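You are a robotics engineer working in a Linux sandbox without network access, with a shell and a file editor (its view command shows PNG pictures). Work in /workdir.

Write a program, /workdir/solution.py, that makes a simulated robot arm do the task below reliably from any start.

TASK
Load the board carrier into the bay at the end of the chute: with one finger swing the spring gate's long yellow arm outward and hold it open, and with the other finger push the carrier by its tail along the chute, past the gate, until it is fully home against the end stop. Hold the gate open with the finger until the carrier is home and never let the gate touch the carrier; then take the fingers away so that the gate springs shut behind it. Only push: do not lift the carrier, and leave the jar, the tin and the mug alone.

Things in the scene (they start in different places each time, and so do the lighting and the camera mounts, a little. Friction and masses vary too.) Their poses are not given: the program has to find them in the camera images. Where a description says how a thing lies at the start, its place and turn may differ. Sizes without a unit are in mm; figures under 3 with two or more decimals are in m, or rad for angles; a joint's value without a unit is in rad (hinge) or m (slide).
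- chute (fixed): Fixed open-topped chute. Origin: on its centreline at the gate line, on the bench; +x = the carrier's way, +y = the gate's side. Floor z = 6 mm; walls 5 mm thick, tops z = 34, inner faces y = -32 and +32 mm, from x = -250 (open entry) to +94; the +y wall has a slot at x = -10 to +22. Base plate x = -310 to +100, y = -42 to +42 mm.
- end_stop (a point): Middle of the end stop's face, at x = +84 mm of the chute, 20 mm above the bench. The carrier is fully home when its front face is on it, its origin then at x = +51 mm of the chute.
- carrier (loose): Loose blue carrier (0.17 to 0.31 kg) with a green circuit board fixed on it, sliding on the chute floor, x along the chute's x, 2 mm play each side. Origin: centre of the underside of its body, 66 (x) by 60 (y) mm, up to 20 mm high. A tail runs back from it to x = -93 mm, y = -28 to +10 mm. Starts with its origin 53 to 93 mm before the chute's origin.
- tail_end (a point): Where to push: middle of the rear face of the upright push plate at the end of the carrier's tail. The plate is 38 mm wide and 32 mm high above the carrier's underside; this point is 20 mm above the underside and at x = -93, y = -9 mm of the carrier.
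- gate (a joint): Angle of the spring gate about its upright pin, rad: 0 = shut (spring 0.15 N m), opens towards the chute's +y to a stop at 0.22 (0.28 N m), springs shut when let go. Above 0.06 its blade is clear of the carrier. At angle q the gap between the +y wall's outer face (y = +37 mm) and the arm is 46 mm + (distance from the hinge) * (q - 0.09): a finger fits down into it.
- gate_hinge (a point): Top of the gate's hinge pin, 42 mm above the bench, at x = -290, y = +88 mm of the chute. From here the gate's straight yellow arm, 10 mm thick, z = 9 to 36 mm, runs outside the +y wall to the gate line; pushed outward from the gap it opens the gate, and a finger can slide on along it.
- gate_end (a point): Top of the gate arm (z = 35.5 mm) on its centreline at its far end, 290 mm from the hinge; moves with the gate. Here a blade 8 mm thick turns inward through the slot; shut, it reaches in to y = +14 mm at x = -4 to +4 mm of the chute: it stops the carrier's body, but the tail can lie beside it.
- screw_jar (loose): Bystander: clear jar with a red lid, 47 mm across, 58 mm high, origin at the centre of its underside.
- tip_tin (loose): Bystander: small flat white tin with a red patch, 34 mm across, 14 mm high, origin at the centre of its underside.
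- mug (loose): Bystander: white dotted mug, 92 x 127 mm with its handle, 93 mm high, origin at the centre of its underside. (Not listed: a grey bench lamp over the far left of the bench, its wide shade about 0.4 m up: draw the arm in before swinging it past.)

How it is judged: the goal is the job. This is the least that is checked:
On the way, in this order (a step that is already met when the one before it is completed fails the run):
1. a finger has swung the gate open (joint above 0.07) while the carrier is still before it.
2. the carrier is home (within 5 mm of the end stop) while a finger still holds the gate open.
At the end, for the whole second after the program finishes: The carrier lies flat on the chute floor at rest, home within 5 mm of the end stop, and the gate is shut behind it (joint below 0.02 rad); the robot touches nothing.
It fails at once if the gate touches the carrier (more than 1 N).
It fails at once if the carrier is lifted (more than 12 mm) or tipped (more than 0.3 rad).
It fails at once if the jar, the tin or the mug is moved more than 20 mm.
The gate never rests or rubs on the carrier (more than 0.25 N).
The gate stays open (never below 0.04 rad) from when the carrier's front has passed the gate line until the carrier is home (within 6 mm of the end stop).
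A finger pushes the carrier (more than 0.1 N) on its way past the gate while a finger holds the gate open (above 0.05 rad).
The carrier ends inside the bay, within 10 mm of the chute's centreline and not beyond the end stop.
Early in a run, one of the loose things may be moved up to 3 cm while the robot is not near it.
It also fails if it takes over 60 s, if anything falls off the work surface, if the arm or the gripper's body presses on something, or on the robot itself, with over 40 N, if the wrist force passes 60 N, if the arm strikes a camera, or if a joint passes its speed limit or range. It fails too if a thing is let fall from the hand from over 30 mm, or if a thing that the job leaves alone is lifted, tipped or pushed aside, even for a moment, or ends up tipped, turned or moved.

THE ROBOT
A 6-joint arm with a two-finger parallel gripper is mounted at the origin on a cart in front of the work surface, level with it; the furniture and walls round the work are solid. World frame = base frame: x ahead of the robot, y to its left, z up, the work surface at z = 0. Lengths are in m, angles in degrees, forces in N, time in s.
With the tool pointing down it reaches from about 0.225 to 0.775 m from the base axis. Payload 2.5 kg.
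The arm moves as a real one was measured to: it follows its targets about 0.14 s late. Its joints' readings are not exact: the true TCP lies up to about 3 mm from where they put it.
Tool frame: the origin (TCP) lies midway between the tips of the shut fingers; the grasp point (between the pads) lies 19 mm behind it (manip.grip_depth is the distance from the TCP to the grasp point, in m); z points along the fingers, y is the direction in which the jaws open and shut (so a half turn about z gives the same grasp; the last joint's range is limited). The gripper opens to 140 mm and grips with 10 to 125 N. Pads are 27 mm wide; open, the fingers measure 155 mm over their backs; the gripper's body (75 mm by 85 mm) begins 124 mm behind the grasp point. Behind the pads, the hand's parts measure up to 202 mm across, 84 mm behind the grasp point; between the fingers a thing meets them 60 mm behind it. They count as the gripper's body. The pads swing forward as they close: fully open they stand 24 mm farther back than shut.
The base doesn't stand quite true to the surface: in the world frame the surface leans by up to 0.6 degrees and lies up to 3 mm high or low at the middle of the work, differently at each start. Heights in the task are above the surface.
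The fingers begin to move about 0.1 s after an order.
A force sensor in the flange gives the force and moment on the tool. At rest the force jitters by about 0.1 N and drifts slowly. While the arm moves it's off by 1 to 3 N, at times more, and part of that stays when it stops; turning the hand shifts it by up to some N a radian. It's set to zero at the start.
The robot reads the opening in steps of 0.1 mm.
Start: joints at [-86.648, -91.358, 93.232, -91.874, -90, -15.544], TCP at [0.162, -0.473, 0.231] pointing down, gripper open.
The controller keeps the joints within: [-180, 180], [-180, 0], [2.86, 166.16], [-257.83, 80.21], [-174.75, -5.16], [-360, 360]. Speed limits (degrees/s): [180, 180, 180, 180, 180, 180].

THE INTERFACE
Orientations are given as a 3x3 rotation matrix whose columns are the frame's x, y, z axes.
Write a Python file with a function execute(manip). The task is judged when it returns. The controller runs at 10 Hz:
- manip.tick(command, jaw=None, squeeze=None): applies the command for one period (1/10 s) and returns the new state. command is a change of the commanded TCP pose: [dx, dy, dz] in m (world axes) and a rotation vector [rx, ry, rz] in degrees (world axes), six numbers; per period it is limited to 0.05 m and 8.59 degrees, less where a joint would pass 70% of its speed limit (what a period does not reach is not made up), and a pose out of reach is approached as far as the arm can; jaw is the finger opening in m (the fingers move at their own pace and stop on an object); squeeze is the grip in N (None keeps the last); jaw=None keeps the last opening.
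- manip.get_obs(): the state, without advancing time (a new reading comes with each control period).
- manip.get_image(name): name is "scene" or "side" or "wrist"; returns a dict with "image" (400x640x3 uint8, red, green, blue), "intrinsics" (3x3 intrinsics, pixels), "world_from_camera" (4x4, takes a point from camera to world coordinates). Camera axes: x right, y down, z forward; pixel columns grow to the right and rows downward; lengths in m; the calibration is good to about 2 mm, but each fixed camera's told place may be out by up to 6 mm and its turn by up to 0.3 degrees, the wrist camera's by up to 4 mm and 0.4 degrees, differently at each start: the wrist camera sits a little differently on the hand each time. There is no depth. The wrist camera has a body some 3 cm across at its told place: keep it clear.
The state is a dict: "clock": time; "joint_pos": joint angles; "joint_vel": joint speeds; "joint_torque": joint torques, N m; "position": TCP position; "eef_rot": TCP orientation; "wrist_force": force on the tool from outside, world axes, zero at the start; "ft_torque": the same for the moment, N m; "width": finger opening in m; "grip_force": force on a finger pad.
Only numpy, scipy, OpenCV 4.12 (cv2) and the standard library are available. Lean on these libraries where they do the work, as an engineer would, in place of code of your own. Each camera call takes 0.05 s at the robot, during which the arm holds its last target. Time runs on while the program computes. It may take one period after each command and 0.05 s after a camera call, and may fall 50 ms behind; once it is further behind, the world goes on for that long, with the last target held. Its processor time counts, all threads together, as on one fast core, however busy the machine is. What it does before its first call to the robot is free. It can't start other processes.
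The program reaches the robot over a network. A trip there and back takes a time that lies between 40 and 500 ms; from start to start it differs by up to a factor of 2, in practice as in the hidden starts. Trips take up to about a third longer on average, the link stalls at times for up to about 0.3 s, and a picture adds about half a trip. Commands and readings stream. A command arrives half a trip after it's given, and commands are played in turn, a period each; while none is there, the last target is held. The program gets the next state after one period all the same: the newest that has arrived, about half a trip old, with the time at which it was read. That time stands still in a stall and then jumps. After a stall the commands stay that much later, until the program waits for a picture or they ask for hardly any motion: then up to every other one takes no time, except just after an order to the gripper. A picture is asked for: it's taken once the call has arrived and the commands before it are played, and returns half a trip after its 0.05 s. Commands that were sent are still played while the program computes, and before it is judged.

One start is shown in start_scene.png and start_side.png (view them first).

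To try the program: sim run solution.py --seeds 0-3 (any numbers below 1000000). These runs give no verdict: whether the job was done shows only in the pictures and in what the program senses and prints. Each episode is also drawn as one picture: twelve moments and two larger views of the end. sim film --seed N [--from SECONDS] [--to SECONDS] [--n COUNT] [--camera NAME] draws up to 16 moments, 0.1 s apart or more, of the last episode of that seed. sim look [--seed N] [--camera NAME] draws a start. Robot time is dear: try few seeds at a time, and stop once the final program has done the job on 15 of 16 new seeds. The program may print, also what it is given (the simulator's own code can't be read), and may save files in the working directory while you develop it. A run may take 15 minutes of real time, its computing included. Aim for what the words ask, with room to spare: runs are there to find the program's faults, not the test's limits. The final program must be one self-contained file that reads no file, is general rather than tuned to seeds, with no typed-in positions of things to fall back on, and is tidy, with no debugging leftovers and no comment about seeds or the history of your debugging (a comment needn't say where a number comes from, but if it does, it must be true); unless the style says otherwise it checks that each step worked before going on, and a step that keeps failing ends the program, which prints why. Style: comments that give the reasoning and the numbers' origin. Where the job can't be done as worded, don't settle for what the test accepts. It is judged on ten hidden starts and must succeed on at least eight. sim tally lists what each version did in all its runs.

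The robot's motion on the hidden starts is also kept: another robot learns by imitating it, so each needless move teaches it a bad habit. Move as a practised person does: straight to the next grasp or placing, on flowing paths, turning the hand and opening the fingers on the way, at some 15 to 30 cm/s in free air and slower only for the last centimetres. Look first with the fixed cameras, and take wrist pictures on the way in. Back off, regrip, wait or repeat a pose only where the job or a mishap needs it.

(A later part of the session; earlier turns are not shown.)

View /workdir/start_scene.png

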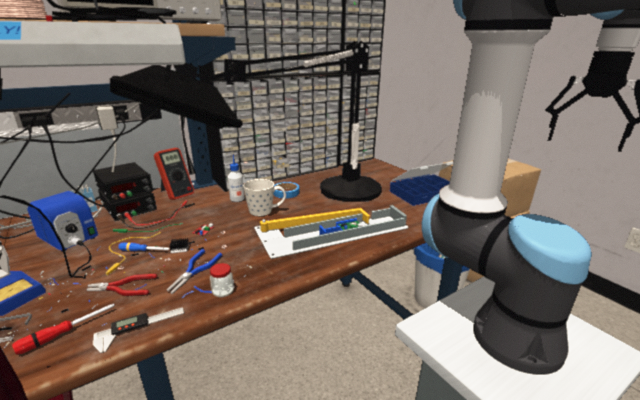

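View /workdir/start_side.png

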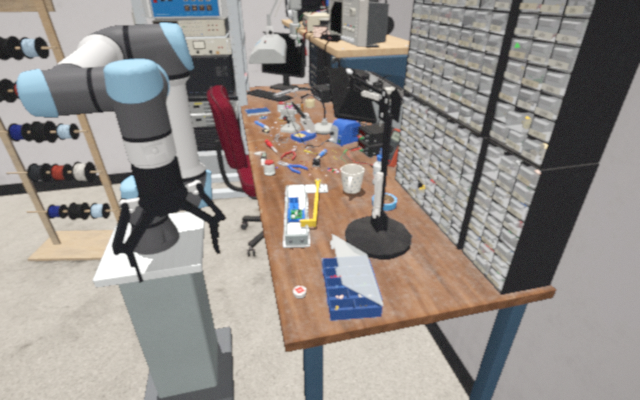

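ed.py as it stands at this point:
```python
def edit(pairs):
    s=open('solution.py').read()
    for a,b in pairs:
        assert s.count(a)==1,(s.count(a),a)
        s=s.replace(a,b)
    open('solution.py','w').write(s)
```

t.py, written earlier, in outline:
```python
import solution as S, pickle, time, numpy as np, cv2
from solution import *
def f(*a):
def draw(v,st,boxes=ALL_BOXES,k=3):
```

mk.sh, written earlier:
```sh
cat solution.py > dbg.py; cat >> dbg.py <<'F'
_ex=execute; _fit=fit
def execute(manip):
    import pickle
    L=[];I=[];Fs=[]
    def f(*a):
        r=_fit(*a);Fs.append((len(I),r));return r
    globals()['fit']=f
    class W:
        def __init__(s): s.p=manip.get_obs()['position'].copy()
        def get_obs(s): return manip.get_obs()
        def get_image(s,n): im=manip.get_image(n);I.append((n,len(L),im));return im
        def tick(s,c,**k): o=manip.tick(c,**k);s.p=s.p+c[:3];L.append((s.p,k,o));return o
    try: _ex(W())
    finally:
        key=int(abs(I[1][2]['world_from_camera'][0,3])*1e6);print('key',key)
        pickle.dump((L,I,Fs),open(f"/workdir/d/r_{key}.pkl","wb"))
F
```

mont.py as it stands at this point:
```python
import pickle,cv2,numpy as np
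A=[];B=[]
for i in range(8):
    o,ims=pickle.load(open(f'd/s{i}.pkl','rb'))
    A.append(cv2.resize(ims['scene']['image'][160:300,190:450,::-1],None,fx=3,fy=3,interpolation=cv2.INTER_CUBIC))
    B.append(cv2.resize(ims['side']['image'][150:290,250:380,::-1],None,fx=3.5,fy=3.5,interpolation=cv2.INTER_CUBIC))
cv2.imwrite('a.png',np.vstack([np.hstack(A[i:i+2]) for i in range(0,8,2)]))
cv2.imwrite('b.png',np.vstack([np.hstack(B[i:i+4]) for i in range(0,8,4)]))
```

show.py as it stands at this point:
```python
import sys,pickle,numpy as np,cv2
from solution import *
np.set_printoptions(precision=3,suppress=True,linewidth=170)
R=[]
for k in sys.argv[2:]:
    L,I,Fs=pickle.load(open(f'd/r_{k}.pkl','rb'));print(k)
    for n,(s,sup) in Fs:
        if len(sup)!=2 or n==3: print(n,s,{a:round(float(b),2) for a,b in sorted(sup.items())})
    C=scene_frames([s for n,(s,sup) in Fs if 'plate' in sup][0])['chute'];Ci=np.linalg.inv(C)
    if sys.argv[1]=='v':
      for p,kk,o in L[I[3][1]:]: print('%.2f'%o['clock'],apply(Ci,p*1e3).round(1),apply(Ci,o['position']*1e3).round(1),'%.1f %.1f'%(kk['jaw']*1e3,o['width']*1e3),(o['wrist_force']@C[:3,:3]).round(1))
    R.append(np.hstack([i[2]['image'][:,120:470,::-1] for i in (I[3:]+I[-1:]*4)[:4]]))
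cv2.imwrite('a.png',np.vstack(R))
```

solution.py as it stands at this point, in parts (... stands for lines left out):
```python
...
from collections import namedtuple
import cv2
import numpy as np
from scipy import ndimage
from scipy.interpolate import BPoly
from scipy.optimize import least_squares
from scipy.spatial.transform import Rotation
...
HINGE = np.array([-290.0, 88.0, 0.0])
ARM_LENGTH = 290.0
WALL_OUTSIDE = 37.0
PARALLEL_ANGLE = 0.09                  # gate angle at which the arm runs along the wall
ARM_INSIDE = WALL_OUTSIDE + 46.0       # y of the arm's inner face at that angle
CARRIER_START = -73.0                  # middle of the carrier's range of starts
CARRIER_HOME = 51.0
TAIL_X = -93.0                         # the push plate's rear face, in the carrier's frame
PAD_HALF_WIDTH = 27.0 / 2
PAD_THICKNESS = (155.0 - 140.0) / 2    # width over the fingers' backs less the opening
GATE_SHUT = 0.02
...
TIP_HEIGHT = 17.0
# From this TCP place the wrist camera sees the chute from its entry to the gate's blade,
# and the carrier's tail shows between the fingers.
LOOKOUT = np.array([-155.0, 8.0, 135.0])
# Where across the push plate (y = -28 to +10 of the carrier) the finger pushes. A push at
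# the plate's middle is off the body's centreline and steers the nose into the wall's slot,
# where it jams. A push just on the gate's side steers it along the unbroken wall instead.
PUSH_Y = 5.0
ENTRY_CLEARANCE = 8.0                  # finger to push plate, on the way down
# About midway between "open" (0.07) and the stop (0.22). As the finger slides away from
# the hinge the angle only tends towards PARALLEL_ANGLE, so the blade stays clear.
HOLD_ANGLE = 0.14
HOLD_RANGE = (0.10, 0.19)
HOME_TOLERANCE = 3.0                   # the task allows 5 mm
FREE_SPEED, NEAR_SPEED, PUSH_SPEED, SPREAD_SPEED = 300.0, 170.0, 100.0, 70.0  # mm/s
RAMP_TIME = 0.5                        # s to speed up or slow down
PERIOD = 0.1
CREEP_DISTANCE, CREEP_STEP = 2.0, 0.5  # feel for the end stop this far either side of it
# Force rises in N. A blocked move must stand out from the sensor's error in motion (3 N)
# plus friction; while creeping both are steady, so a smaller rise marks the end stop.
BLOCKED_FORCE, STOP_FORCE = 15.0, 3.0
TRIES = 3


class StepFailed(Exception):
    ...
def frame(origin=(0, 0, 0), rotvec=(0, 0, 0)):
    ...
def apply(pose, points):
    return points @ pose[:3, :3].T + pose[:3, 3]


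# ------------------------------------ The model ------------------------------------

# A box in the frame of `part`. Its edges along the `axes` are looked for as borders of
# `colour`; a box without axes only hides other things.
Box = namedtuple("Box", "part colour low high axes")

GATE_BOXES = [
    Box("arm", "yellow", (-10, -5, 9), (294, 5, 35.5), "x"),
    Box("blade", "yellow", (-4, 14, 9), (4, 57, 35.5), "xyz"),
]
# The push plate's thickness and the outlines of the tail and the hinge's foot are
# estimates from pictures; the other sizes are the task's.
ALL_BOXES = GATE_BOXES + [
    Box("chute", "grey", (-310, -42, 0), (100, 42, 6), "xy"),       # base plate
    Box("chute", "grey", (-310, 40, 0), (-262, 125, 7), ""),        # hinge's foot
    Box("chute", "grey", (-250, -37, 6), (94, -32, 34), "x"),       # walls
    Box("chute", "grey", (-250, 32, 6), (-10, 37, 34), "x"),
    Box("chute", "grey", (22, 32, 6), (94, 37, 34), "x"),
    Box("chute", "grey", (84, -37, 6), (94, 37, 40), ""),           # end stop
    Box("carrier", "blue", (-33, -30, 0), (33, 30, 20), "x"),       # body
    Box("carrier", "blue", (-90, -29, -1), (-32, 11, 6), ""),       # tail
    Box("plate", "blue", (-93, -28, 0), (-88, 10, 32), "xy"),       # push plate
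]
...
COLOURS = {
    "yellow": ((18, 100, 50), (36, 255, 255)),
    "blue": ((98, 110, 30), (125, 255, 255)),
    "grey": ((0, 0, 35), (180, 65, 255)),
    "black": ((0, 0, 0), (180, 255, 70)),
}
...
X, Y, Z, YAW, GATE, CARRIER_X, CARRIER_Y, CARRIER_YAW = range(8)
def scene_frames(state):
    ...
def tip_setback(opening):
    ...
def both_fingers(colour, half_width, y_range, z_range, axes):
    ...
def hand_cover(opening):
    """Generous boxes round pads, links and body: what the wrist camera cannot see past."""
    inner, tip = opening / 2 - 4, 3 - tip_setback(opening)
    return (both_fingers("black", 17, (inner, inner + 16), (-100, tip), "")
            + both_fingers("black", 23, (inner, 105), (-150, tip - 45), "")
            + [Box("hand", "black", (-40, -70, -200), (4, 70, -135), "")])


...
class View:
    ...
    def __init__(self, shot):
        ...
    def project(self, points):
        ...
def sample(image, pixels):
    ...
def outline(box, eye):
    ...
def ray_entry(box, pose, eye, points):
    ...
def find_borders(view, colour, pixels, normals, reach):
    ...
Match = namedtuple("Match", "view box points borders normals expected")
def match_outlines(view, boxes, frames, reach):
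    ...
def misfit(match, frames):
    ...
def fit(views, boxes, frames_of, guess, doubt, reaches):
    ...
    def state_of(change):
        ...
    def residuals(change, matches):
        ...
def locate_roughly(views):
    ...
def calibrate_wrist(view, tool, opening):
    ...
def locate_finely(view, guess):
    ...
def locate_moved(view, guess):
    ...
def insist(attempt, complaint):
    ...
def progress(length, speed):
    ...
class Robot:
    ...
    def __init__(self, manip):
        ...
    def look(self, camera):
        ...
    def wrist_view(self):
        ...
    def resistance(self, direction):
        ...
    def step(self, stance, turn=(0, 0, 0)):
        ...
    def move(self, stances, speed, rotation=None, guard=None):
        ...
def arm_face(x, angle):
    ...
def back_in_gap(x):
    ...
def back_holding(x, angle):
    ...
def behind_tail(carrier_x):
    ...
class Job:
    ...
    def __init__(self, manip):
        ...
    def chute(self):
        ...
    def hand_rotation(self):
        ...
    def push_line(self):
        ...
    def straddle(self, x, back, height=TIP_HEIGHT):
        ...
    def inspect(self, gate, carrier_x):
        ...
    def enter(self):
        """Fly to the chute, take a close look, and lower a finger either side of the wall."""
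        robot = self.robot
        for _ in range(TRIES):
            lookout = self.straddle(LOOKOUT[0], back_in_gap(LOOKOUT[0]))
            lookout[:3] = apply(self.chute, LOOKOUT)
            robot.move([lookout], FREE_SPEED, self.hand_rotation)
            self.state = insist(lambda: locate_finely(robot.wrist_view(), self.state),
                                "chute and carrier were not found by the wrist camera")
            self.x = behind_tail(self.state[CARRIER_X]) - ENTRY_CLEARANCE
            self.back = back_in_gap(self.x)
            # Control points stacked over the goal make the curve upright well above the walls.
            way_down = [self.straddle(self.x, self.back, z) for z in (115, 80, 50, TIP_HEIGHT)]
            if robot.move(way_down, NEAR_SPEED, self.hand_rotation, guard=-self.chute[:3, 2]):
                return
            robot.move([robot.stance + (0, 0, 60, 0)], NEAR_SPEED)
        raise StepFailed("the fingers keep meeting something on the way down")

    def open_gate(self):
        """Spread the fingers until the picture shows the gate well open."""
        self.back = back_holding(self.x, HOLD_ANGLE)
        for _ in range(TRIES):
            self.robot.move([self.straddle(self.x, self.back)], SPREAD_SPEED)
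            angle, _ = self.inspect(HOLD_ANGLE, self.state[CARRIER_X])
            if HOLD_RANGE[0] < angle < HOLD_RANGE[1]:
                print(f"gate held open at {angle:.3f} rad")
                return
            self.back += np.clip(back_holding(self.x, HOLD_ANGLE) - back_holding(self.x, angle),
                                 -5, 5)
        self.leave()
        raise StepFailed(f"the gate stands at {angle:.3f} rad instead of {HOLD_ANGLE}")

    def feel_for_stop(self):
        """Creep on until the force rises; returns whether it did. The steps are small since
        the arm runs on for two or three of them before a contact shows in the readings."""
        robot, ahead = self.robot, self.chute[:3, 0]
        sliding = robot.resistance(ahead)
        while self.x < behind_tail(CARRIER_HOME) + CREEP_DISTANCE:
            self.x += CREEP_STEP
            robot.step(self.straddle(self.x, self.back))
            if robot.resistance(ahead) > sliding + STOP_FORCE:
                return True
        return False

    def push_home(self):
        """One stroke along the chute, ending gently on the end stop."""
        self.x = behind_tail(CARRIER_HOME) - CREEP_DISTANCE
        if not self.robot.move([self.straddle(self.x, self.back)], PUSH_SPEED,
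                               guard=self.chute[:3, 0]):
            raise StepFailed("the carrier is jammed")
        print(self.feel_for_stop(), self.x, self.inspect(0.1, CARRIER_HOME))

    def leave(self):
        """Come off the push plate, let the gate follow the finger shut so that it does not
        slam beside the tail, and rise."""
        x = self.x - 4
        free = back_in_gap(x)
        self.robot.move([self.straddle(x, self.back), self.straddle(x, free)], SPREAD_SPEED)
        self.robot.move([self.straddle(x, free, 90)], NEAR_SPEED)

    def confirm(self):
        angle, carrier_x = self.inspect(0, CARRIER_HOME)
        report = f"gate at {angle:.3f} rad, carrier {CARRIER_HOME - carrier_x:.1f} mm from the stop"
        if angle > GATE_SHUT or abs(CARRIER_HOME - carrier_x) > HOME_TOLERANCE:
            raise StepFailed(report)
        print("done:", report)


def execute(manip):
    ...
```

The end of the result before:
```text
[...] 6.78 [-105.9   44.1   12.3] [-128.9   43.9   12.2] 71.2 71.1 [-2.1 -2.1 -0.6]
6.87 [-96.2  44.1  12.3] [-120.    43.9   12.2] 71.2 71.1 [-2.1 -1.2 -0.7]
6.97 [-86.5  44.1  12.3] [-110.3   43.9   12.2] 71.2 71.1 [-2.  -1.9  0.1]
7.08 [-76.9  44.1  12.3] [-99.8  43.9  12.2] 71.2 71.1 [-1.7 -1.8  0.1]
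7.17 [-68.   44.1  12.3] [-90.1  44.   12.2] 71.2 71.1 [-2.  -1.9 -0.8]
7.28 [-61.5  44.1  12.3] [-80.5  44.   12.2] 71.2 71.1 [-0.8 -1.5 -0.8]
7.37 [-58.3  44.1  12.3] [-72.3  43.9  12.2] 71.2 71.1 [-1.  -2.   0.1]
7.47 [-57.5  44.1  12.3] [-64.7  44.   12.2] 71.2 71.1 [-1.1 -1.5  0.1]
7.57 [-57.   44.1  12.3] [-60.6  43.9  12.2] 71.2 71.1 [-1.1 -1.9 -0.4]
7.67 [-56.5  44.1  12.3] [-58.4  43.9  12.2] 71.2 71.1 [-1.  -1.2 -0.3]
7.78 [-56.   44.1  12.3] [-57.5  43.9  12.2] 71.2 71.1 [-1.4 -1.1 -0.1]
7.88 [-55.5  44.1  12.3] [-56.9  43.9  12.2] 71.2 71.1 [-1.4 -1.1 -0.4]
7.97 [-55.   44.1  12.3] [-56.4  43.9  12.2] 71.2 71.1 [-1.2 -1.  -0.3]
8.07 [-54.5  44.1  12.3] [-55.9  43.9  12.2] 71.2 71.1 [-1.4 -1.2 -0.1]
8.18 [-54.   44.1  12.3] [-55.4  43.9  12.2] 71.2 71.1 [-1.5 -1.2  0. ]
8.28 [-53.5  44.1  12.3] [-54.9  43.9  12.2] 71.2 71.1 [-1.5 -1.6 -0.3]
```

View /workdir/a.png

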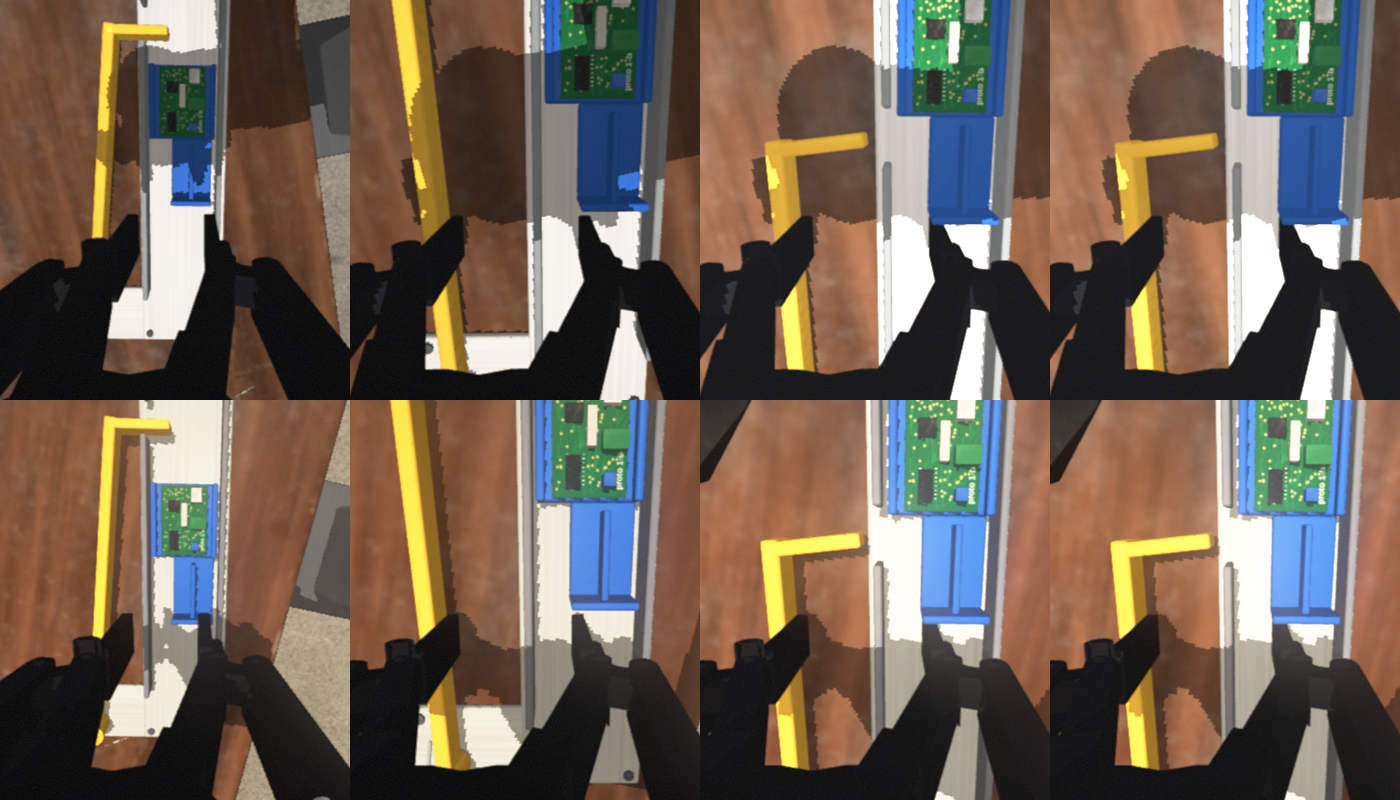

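```bash
cd /workdir; python3 - <<'E'
from ed import edit
edit([('23, (inner, 105), (-150, tip - 45)','15, (inner, 105), (-150, tip - 58)')])
E
cat > t3.py <<'E'
from t import *
D=[]
for k,i in ((213716,0),(193392,1)):
    o,ims=pickle.load(open(f'd/s{i}.pkl','rb'));a,b=cal(o,ims)
    L,I,Fs=pickle.load(open(f'd/r_{k}.pkl','rb'));g=[s for n,(s,sup) in Fs if 'plate' in sup][0]
    v=View(I[-1][2]);tool=v.pose@np.linalg.inv(a);w=L[-1][2]['width']*1e3
    c=calibrate_wrist(v,tool,w);print((b-a)[:3,3],(c[1]-c[0])[:3,3])
    v.pose=tool@b;v.covers=[(x,tool) for x in hand_cover(w)];g[GATE]=.1;g[CARRIER_X]=51
    st=locate_moved(v,g);print(g,st,apply(np.linalg.inv(scene_frames(st)['chute']),tool[:3,3]));D.append(draw(v,st))
cv2.imwrite('a.png',np.hstack(D))
E
python3 t3.py
```

View /workdir/a.png

```text
     fit {'hand': 0.82} 0.029
     fit {'hand': 0.76} 0.029
[ 3.013 -1.597  3.528] [ 3.28  -1.773  3.847]
     fit {'blade': 0.95, 'arm': 1.0} 0.002
     fit {'blade': 0.78, 'carrier': 1.0, 'arm': 0.96, 'chute': 0.91, 'plate': 1.0} 0.02
[461.196 -63.852   0.762  -1.794   0.1    51.     -0.146   0.004] [460.826 -63.198   1.142  -1.793   0.116  53.943  -1.971  -0.011] [-53.133  44.849  11.641]
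     fit {'hand': 0.79} 0.006
     fit {'hand': 0.7} 0.005
[2.242 2.033 2.985] [ 5.37   4.358 -6.027]
     fit {'blade': 1.0, 'arm': 1.0} 0.002
     fit {'blade': 0.81, 'carrier': 1.0, 'arm': 1.0, 'chute': 0.94, 'plate': 1.0} 0.019
[488.781 -77.99   -1.614  -1.382   0.1    51.      0.016   0.003] [488.587 -76.842  -1.604  -1.383   0.109  53.501  -1.636  -0.009] [-52.767  43.834  12.17 ]
```

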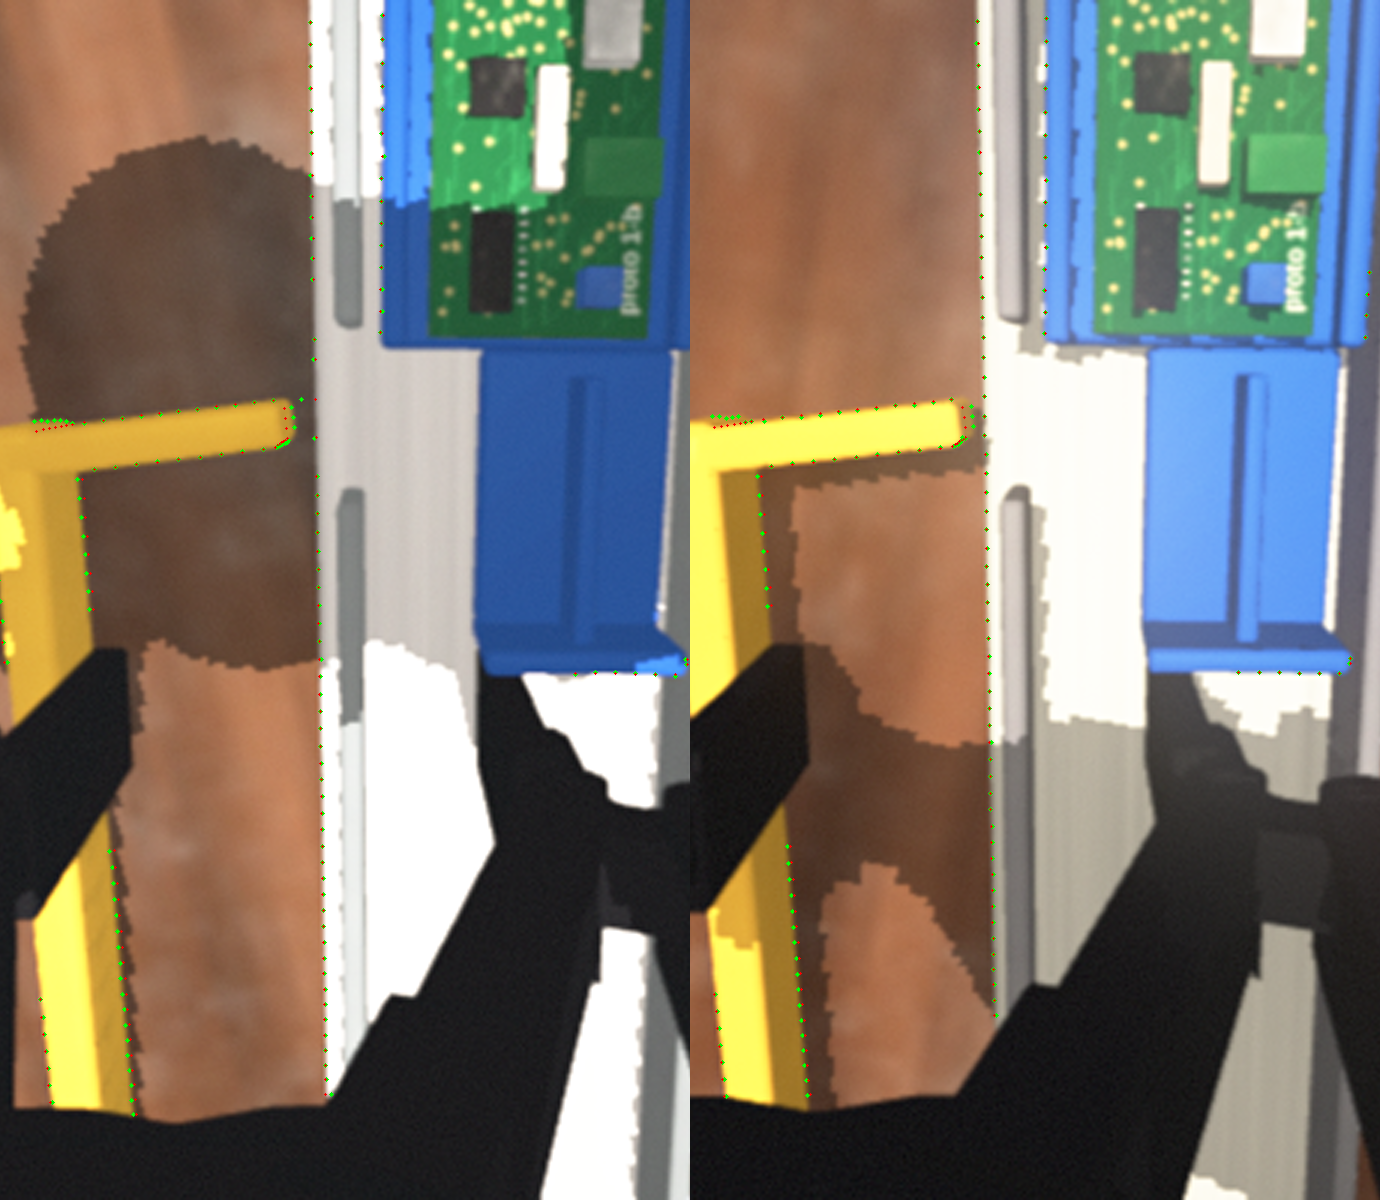

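```bash
cd /workdir; cat > t4.py <<'E'
from t import *
S.fit=f0
def rect(v,st,z,x0,x1,y0=-45,y1=100,k=5):
    g=np.stack(np.meshgrid(np.arange(x0,x1,1/k),np.arange(y1,y0,-1/k),[z]),-1)[:,:,0]
    im=sample(v.image,v.project(apply(scene_frames(st)['chute'],g)))[...,::-1].copy()
    for x in (-310,-290,-250,-42,-10,-4,4,22,84,94,100):
        if x0<x<x1: im[::3,int((x-x0)*k)]=(0,0,255)
    return im
o,ims,rec,log=pickle.load(open(f'd/ex_193392.pkl','rb'));a,b=cal(o,ims)
L,I,Fs=pickle.load(open(f'd/r_193392.pkl','rb'));g=[s for n,(s,sup) in Fs if 'plate' in sup][0]
def V(im):
    v=View(im);v.pose=v.pose@np.linalg.inv(a)@b;print(apply(np.linalg.inv(scene_frames(g)['chute']),v.pose[:3,3]));return v
r1=np.hstack([rect(V(I[3][2]),g,34,-320,-230),rect(V(I[3][2]),g,34,-40,50),rect(V(I[-1][2]),g,34,-60,100)])
r2=np.hstack([rect(V(rec[4][1]),g,34,-50,120),rect(V(rec[5][1]),g,34,-50,120)])
cv2.imwrite('a.png',np.vstack([r1,r2]))
E
python3 t4.py
```

View /workdir/a.png

```text
[-77.903 -14.805 356.591]
[-77.903 -14.805 356.591]
[ 16.631  21.88  233.79 ]
[ 14.683  16.093 283.257]
[ 19.876   3.118 367.536]
```

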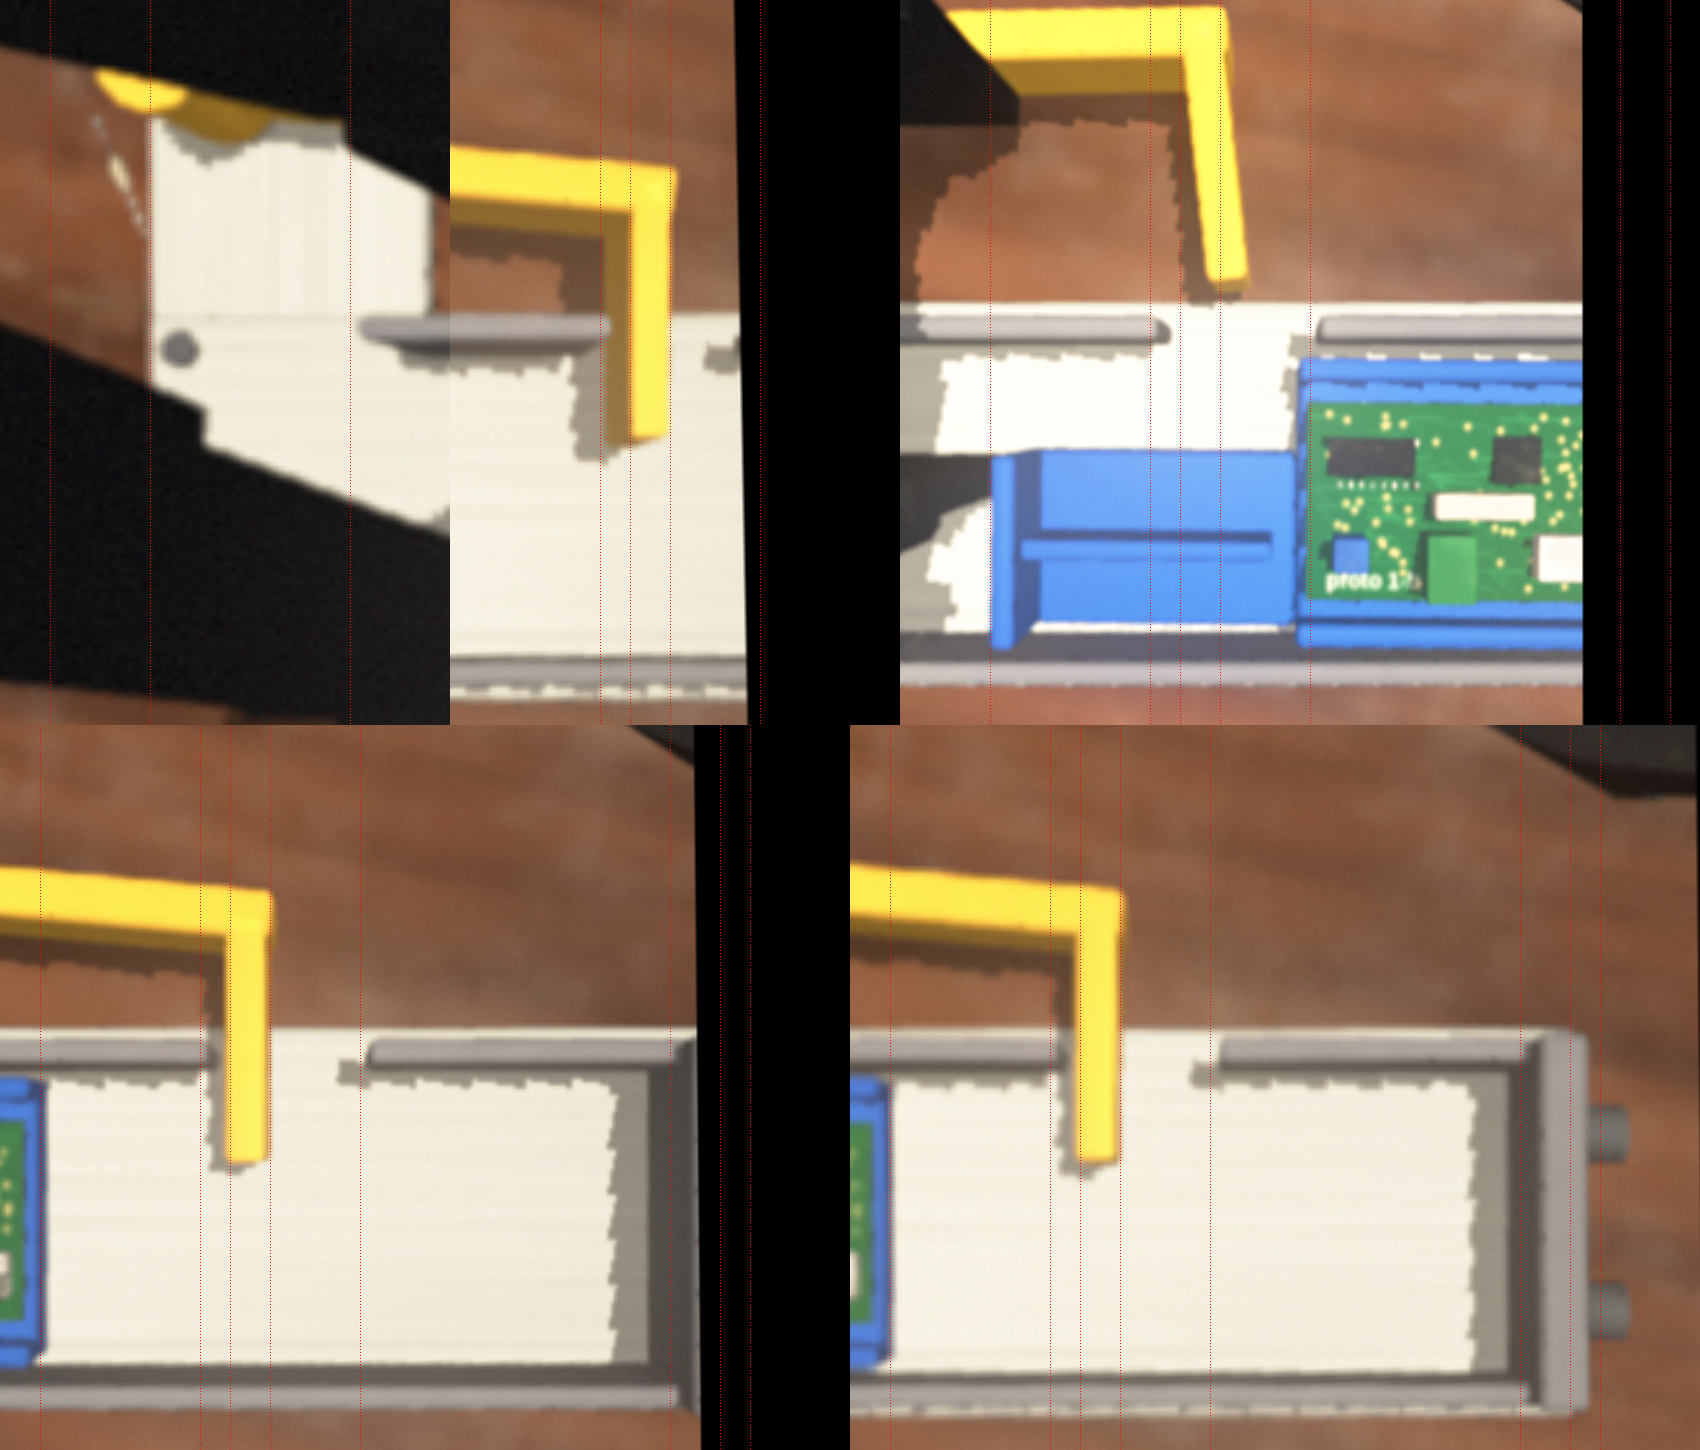

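```bash
cd /workdir; python3 - <<'E'
from ed import edit
s=open('solution.py').read()
old=s[s.index('    def push_home'):s.index('    def leave')]
edit([
('GATE_BOXES = [\n','''# The blade is entered 2.5 mm behind the task's x = -4 to +4: that is where wrist pictures
# show it, measured from the slot's edges and the end stop.
GATE_BOXES = [\n'''),
('(-4, 14, 9), (4, 57, 35.5)','(-6.5, 14, 9), (1.5, 60, 35.5)'),
('''CREEP_DISTANCE, CREEP_STEP = 2.0, 0.5  # feel for the end stop this far either side of it''',
'''CREEP_RANGE, CREEP_STEP = (-1.5, 5.0), 0.5  # feel for the end stop about where it was seen'''),
('''FREE_SPEED, NEAR_SPEED, PUSH_SPEED, SPREAD_SPEED = 300.0, 170.0, 100.0, 70.0  # mm/s''',
'''FREE_SPEED, NEAR_SPEED, CONTACT_SPEED, WARY_SPEED = 300.0, 170.0, 90.0, 15.0  # mm/s'''),
('self.back)], SPREAD_SPEED','self.back)], CONTACT_SPEED'),('free)], SPREAD_SPEED','free)], CONTACT_SPEED'),
('+ CREEP_DISTANCE:','+ CREEP_RANGE[1]:'),
('x = self.x - 4','x = self.x - TAIL_CLEARANCE'),
('ENTRY_CLEARANCE = 8.0                  # finger to push plate, on the way down','TAIL_CLEARANCE = 8.0                   # finger to push plate, on the way down and up'),
('- ENTRY_CLEARANCE','- TAIL_CLEARANCE'),
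(old,'''    def push_home(self):
        """One stroke along the chute, ending gently on the end stop. After a failure the
        fingers stay put, since the gate would shut on the carrier."""
        robot, speed = self.robot, CONTACT_SPEED
        for _ in range(TRIES):
            self.x = behind_tail(CARRIER_HOME) + CREEP_RANGE[0]
            if robot.move([self.straddle(self.x, self.back)], speed, guard=self.chute[:3, 0]):
                if not self.feel_for_stop():
                    raise StepFailed("the end stop was not felt where the carrier should be home")
                return
            # Blocked: ease off from where the hand really is, then try again slowly.
            self.x = apply(np.linalg.inv(self.chute), 1000 * robot.obs["position"])[0] - 3
            robot.step(self.straddle(self.x, self.back))
            robot.move([self.straddle(self.x - 3, self.back)], WARY_SPEED)
            speed = WARY_SPEED
        raise StepFailed("the carrier keeps jamming before it is home")

'''),
('    def confirm(self):\n','    def confirm(self):\n        """Check from above that the carrier is home and the gate shut."""\n'),
])
E
sh mk.sh; sim run dbg.py --seeds 0-2; python3 show.py v 213716 193392 219378| awk '!/^[3456]\./'
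```

View /workdir/a.png

```text
seed 0: ran (11.15 s)
  peaks (forces smoothed over 0.04 s; joint_speed as a share of its limit): {'wrist_N': 7.57, 'joint_speed': 0.3}
  printed:
    gate held open at 0.141 rad
    done: gate at -0.002 rad, carrier -0.5 mm from the stop
    key 213716
seed 1: ran (11.61 s)
  peaks (forces smoothed over 0.04 s; joint_speed as a share of its limit): {'wrist_N': 11.98, 'joint_speed': 0.25}
  printed:
    gate held open at 0.133 rad
    done: gate at -0.001 rad, carrier -0.5 mm from the stop
    key 193392
seed 2: ran (11.74 s)
  peaks (forces smoothed over 0.04 s; joint_speed as a share of its limit): {'wrist_N': 9.29, 'joint_speed': 0.3}
  printed:
    gate held open at 0.133 rad
    done: gate at -0.001 rad, carrier -0.8 mm from the stop
    key 219378
seed 0 drawn, picture: /workdir/pics/film_16_0.png
seed 1 drawn, picture: /workdir/pics/film_16_1.png
seed 2 drawn, picture: /workdir/pics/film_16_2.png
3 run
213716
1 [-2.85   1.575 -3.539] {'hand': 0.77}
3 [664.397 187.587   3.287   1.36    0.    -73.      0.      0.   ] {'arm': 0.98, 'blade': 0.29}
3 [456.287 -67.773   3.395  -1.782   0.    -73.      0.      0.   ] {'arm': 1.0, 'blade': 0.95}
4 [460.703 -65.607   2.07   -1.793   0.    -59.561  -0.007   0.003] {'arm': 1.0, 'blade': 0.87, 'carrier': 1.0, 'chute': 0.94, 'plate': 1.0}
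5 [459.327 -65.47    1.288  -1.793   0.141 -60.306   0.069   0.004] {'arm': 0.87, 'blade': 0.0, 'carrier': 1.0, 'chute': 0.98, 'plate': 1.0}
6 [460.783 -65.749   1.788  -1.793  -0.002  51.538  -2.174  -0.015] {'arm': 1.0, 'blade': 0.97, 'carrier': 1.0, 'chute': 0.93, 'plate': 1.0}
7.04 [-60.5  44.6  12.2] [-73.5  44.4  12.1] 72.1 72.0 [-0.3  2.3 -0.2]
7.14 [-57.7  44.6  12.2] [-66.4  44.4  12.1] 72.1 72.0 [-0.6  2.2  0.4]
7.24 [-57.   44.6  12.2] [-61.3  44.4  12.1] 72.1 72.0 [-0.6  2.7 -0.8]
7.34 [-56.5  44.6  12.2] [-58.5  44.4  12.1] 72.1 72.0 [-0.   2.8 -0.5]
7.44 [-56.   44.6  12.2] [-57.4  44.4  12.1] 72.1 72.0 [-0.4  2.3 -0.7]
7.53 [-55.5  44.6  12.2] [-56.7  44.4  12.1] 72.1 72.0 [-0.6  2.6 -0.6]
7.64 [-55.   44.6  12.2] [-56.1  44.4  12.1] 72.1 72.0 [-0.7  2.7 -0.5]
7.74 [-54.5  44.6  12.2] [-55.6  44.4  12.1] 72.1 72.0 [-0.8  2.6 -0.5]
7.84 [-54.   44.6  12.2] [-55.4  44.3  12.1] 72.1 72.2 [-4.   2.3  0.2]
7.94 [-54.6  44.5  12.2] [-55.3  44.3  12.1] 72.1 72.2 [-7.   1.8  1.1]
8.04 [-56.6  44.   12.3] [-55.3  44.3  12.1] 71.0 72.0 [-6.5  1.5  1. ]
8.14 [-59.   41.9  12.8] [-55.7  44.1  12.2] 66.9 71.0 [-0.3  2.   1.1]
8.23 [-60.6  38.6  13.6] [-56.8  43.4  12.4] 60.1 67.4 [1.8 2.3 0.8]
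8.34 [-61.5  34.7  14.4] [-58.9  41.1  12.9] 52.4 61.0 [2.1 2.4 0.7]
8.44 [-61.9  31.2  15.3] [-60.4  37.9  13.6] 45.3 53.6 [2.3 1.2 0.1]
8.54 [-62.   28.6  15.8] [-61.3  34.4  14.4] 40.1 46.3 [-0.1  1.9 -0.1]
8.64 [-62.   27.3  16.1] [-61.8  31.2  15.2] 37.5 40.6 [ 1.3  3.4 -0.3]
8.74 [-62.   26.9  16.2] [-61.9  28.9  15.8] 36.9 37.7 [ 0.9  3.6 -0. ]
8.84 [-62.   26.9  17.4] [-62.   27.6  16.1] 36.9 36.9 [ 0.7  3.5 -0.2]
8.94 [-62.   26.9  22.3] [-62.   27.1  16.6] 36.9 36.8 [ 0.9  3.6 -0.5]
9.04 [-62.   26.9  32. ] [-62.   26.9  18.8] 36.9 36.8 [ 1.   3.3 -0.5]
9.14 [-62.   26.9  45.4] [-62.   26.8  24.5] 36.9 36.8 [ 0.6  3.6 -0.5]
9.24 [-62.   26.9  60. ] [-62.   26.9  34.3] 36.9 36.8 [ 0.7  3.2 -1. ]
9.34 [-62.   26.9  73.4] [-62.  27.  47.] 36.9 36.8 [ 0.4  3.9 -0.7]
9.44 [-62.   26.9  83.1] [-62.   27.1  60.8] 36.9 36.8 [0.5 2.9 0.6]
9.54 [-62.   26.9  88. ] [-62.   27.2  73.1] 36.9 36.8 [ 0.8  3.5 -0.5]
9.64 [-62.   26.9  89.2] [-62.   27.2  80.8] 36.9 36.8 [1.3 4.1 0.1]
193392
1 [-2.21  -1.999 -3.088] {'hand': 0.79}
3 [581.652 234.608  -2.39    1.774   0.    -73.      0.      0.   ] {'arm': 0.97, 'blade': 0.22}
3 [494.438 -80.102  -2.862  -1.366   0.    -73.      0.      0.   ] {'arm': 0.99, 'blade': 0.91}
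4 [489.046 -80.062  -1.31   -1.382   0.    -80.529   0.21    0.005] {'arm': 1.0, 'blade': 0.93, 'carrier': 1.0, 'chute': 0.94, 'plate': 1.0}
5 [488.131 -80.046  -1.803  -1.383   0.133 -80.924   0.052   0.001] {'arm': 0.85, 'blade': 0.0, 'carrier': 1.0, 'chute': 0.95, 'plate': 1.0}
6 [489.351 -79.301  -0.636  -1.382  -0.001  51.485  -1.631  -0.011] {'arm': 1.0, 'blade': 0.9, 'carrier': 1.0, 'chute': 0.89, 'plate': 0.43}
7.08 [-91.5  44.   12.3] [-112.    43.8   12.2] 71.1 71.0 [-1.7 -1.9  0.1]
7.17 [-82.9  44.   12.3] [-103.4   43.9   12.2] 71.1 71.0 [-2.1 -2.  -0.8]
7.28 [-74.3  44.   12.3] [-94.7  43.9  12.2] 71.1 71.0 [-0.9 -1.6 -0.8]
7.37 [-66.3  44.   12.3] [-86.8  43.9  12.2] 71.1 71.0 [-1.4 -2.1  0. ]
7.47 [-60.6  44.   12.3] [-77.6  43.9  12.2] 71.1 71.0 [-1.5 -1.5  0.2]
7.57 [-57.7  44.   12.3] [-70.2  43.9  12.2] 71.1 71.0 [-1.1 -1.9 -0.5]
7.67 [-57.   44.   12.3] [-63.4  43.9  12.2] 71.1 71.0 [-0.5 -1.2 -0.4]
7.78 [-56.5  44.   12.3] [-59.6  43.9  12.2] 71.1 71.0 [-1.  -1.2  0.1]
7.88 [-56.   44.   12.3] [-57.8  43.8  12.2] 71.1 71.0 [-1.3 -1.1 -0.4]
7.97 [-55.5  44.   12.3] [-57.   43.8  12.2] 71.1 71.0 [-1.2 -1.  -0.3]
8.07 [-55.   44.   12.3] [-56.4  43.8  12.2] 71.1 71.0 [-1.4 -1.3 -0.1]
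8.18 [-54.5  44.   12.3] [-56.   43.8  12.2] 71.1 71.1 [-2.9 -1.4  0.5]
8.28 [-54.   44.   12.3] [-55.8  43.8  12.2] 71.1 71.1 [-6.1 -2.1  2.3]
8.37 [-54.6  44.   12.4] [-55.7  43.8  12.2] 71.0 71.1 [-9.  -2.6  4.5]
8.47 [-56.6  43.5  12.5] [-55.7  43.8  12.2] 70.0 71.1 [-10.8  -2.5   5.2]
8.57 [-59.   41.5  12.9] [-55.9  43.8  12.2] 66.1 71.0 [-7.4 -2.   2.6]
8.68 [-60.6  38.2  13.7] [-56.4  43.3  12.4] 59.5 70.0 [ 1.1 -1.3 -0.2]
8.78 [-61.5  34.5  14.5] [-58.1  41.7  12.8] 52.0 66.1 [ 0.8 -0.9 -0.5]
8.88 [-61.9  31.   15.3] [-59.8  39.   13.4] 45.1 59.5 [ 0.8 -1.1 -0.1]
8.97 [-62.   28.5  15.9] [-61.   35.6  14.2] 40.1 52.1 [ 0.4 -1.4 -0.8]
9.07 [-62.   27.2  16.1] [-61.6  32.2  14.9] 37.5 45.1 [ 0.5 -1.  -0.8]
9.18 [-62.   26.9  16.2] [-61.9  29.7  15.7] 36.9 40.1 [ 0.4 -0.   0.2]
9.28 [-62.   26.9  17.4] [-61.9  28.   16. ] 36.9 37.5 [-0.1 -0.4 -0.1]
9.38 [-62.   26.9  22.3] [-62.   27.2  16.3] 36.9 36.9 [ 0.5 -0.6 -0.1]
9.47 [-62.   26.9  32. ] [-62.   26.9  17.6] 36.9 36.9 [ 0.2 -0.3 -0.5]
9.57 [-62.   26.9  45.4] [-62.1  26.8  21.6] 36.9 36.9 [-0.4 -0.2 -0.3]
9.68 [-62.   26.9  60. ] [-62.   26.8  29.7] 36.9 36.9 [ 0.1  0.1 -1.1]
9.78 [-62.   26.9  73.4] [-62.   26.9  41.5] 36.9 36.9 [ 0.3 -1.  -0.1]
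9.88 [-62.   26.9  83.1] [-61.9  27.1  55.1] 36.9 36.9 [ 0.2 -0.4  0.1]
9.97 [-62.   26.9  88. ] [-61.9  27.2  68.3] 36.9 36.9 [-0.1 -0.6 -0.3]
10.07 [-62.   26.9  89.2] [-61.9  27.2  78.8] 36.9 36.9 [0.3 0.1 0.5]
219378
1 [-3.3    1.559 -1.745] {'hand': 0.77}
3 [661.146 236.863  -4.048   1.393   0.    -73.      0.      0.   ] {'arm': 0.96, 'blade': 0.3}
3 [461.718 -25.737  -3.48   -1.746   0.    -73.      0.      0.   ] {'arm': 0.96, 'blade': 0.88}
4 [459.577 -31.77   -2.304  -1.765   0.    -67.895   0.149   0.004] {'arm': 1.0, 'blade': 1.0, 'carrier': 0.97, 'chute': 0.92, 'plate': 1.0}
5 [459.256 -31.625  -2.287  -1.765   0.133 -68.974  -0.034   0.002] {'arm': 0.69, 'blade': 0.0, 'carrier': 0.93, 'chute': 0.98, 'plate': 1.0}
6 [460.676 -31.897  -2.484  -1.764  -0.001  51.795  -2.064  -0.005] {'arm': 1.0, 'blade': 1.0, 'carrier': 1.0, 'chute': 0.96, 'plate': 1.0}
7.01 [-92.8  44.4  12.2] [-114.    44.2   12.1] 71.7 71.7 [-0.9 -1.3 -0.2]
7.11 [-83.9  44.4  12.2] [-105.    44.2   12.2] 71.7 71.7 [-1.1 -1.4  0. ]
7.21 [-74.9  44.4  12.2] [-96.1  44.2  12.2] 71.7 71.7 [-1.  -1.6 -0.1]
7.31 [-66.7  44.4  12.2] [-87.1  44.2  12.2] 71.7 71.7 [-0.8 -1.4 -0.1]
7.41 [-60.7  44.4  12.2] [-78.2  44.2  12.2] 71.7 71.7 [-0.5 -1.6 -0.3]
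7.50 [-57.7  44.4  12.2] [-70.7  44.3  12.2] 71.7 71.7 [-0.4 -1.3 -0.4]
7.61 [-57.   44.4  12.2] [-63.6  44.2  12.2] 71.7 71.7 [-0.3 -0.9  0.3]
7.71 [-56.5  44.4  12.2] [-59.6  44.2  12.1] 71.7 71.7 [-0.1 -1.5 -0.9]
7.81 [-56.   44.4  12.2] [-57.8  44.2  12.2] 71.7 71.7 [-0.4 -1.5 -0.7]
7.91 [-55.5  44.4  12.2] [-56.9  44.2  12.2] 71.7 71.7 [-0.6 -1.4 -0.6]
8.01 [-55.   44.4  12.2] [-56.4  44.2  12.2] 71.7 71.7 [-0.7 -1.3 -0.4]
8.11 [-54.5  44.4  12.2] [-55.8  44.2  12.2] 71.7 71.7 [-0.7 -1.1 -0.3]
8.21 [-54.   44.4  12.2] [-55.3  44.2  12.2] 71.7 71.7 [-0.6 -1.4 -0.6]
8.30 [-53.5  44.4  12.2] [-55.2  44.1  12.2] 71.7 71.7 [-4.1 -1.9  0.3]
8.41 [-54.1  44.3  12.3] [-55.1  44.   12.1] 71.6 71.7 [-7.1 -2.   1.1]
8.51 [-56.1  43.8  12.4] [-55.   44.   12.1] 70.6 71.7 [-8.4 -2.4  0.9]
8.60 [-58.5  41.8  12.8] [-55.2  43.9  12.1] 66.5 71.6 [-5.1 -1.9  0.2]
8.71 [-60.1  38.4  13.6] [-55.7  43.6  12.4] 59.8 70.6 [ 1.9 -0.9 -0.6]
8.81 [-61.   34.6  14.5] [-57.6  42.   12.7] 52.2 66.6 [ 2.3 -0.3 -0.1]
8.91 [-61.4  31.1  15.3] [-59.3  39.1  13.3] 45.2 59.9 [ 1.4 -0.8 -0.5]
9.00 [-61.5  28.5  15.9] [-60.4  36.   14. ] 40.1 52.2 [ 1.2 -1.  -0.5]
9.11 [-61.5  27.3  16.1] [-61.1  32.3  14.9] 37.5 45.3 [ 0.9 -1.1 -0.7]
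9.21 [-61.5  26.9  16.2] [-61.4  29.8  15.7] 36.8 40.0 [ 1.1 -0.  -0.4]
9.30 [-61.5  26.9  17.4] [-61.4  28.1  16. ] 36.8 37.5 [ 1.1 -0.1 -0.3]
9.41 [-61.5  26.9  22.3] [-61.5  27.2  16.3] 36.8 36.8 [ 0.9 -0.4 -0.2]
9.50 [-61.5  26.9  32. ] [-61.5  26.9  17.4] 36.8 36.8 [ 1.  -0.1 -0.8]
9.61 [-61.5  26.9  45.4] [-61.5  26.8  21.6] 36.8 36.8 [ 1.  -0.3 -0.9]
9.62 [-61.5  26.9  60. ] [-61.5  26.8  22.1] 36.8 36.8 [ 1.  -0.5 -1.1]
9.80 [-61.5  26.9  73.4] [-61.5  27.2  39.2] 36.8 36.8 [ 1.2 -0.1  0.7]
9.90 [-61.5  26.9  83.1] [-61.5  26.9  46.6] 36.8 36.8 [ 1.1 -0.4 -1.4]
10.00 [-61.5  26.9  88. ] [-61.5  27.   58.1] 36.8 36.8 [ 0.8 -0.9  0.3]
10.11 [-61.5  26.9  89.2] [-61.5  27.1  71.4] 36.8 36.8 [ 1.2 -0.1 -0.3]
```

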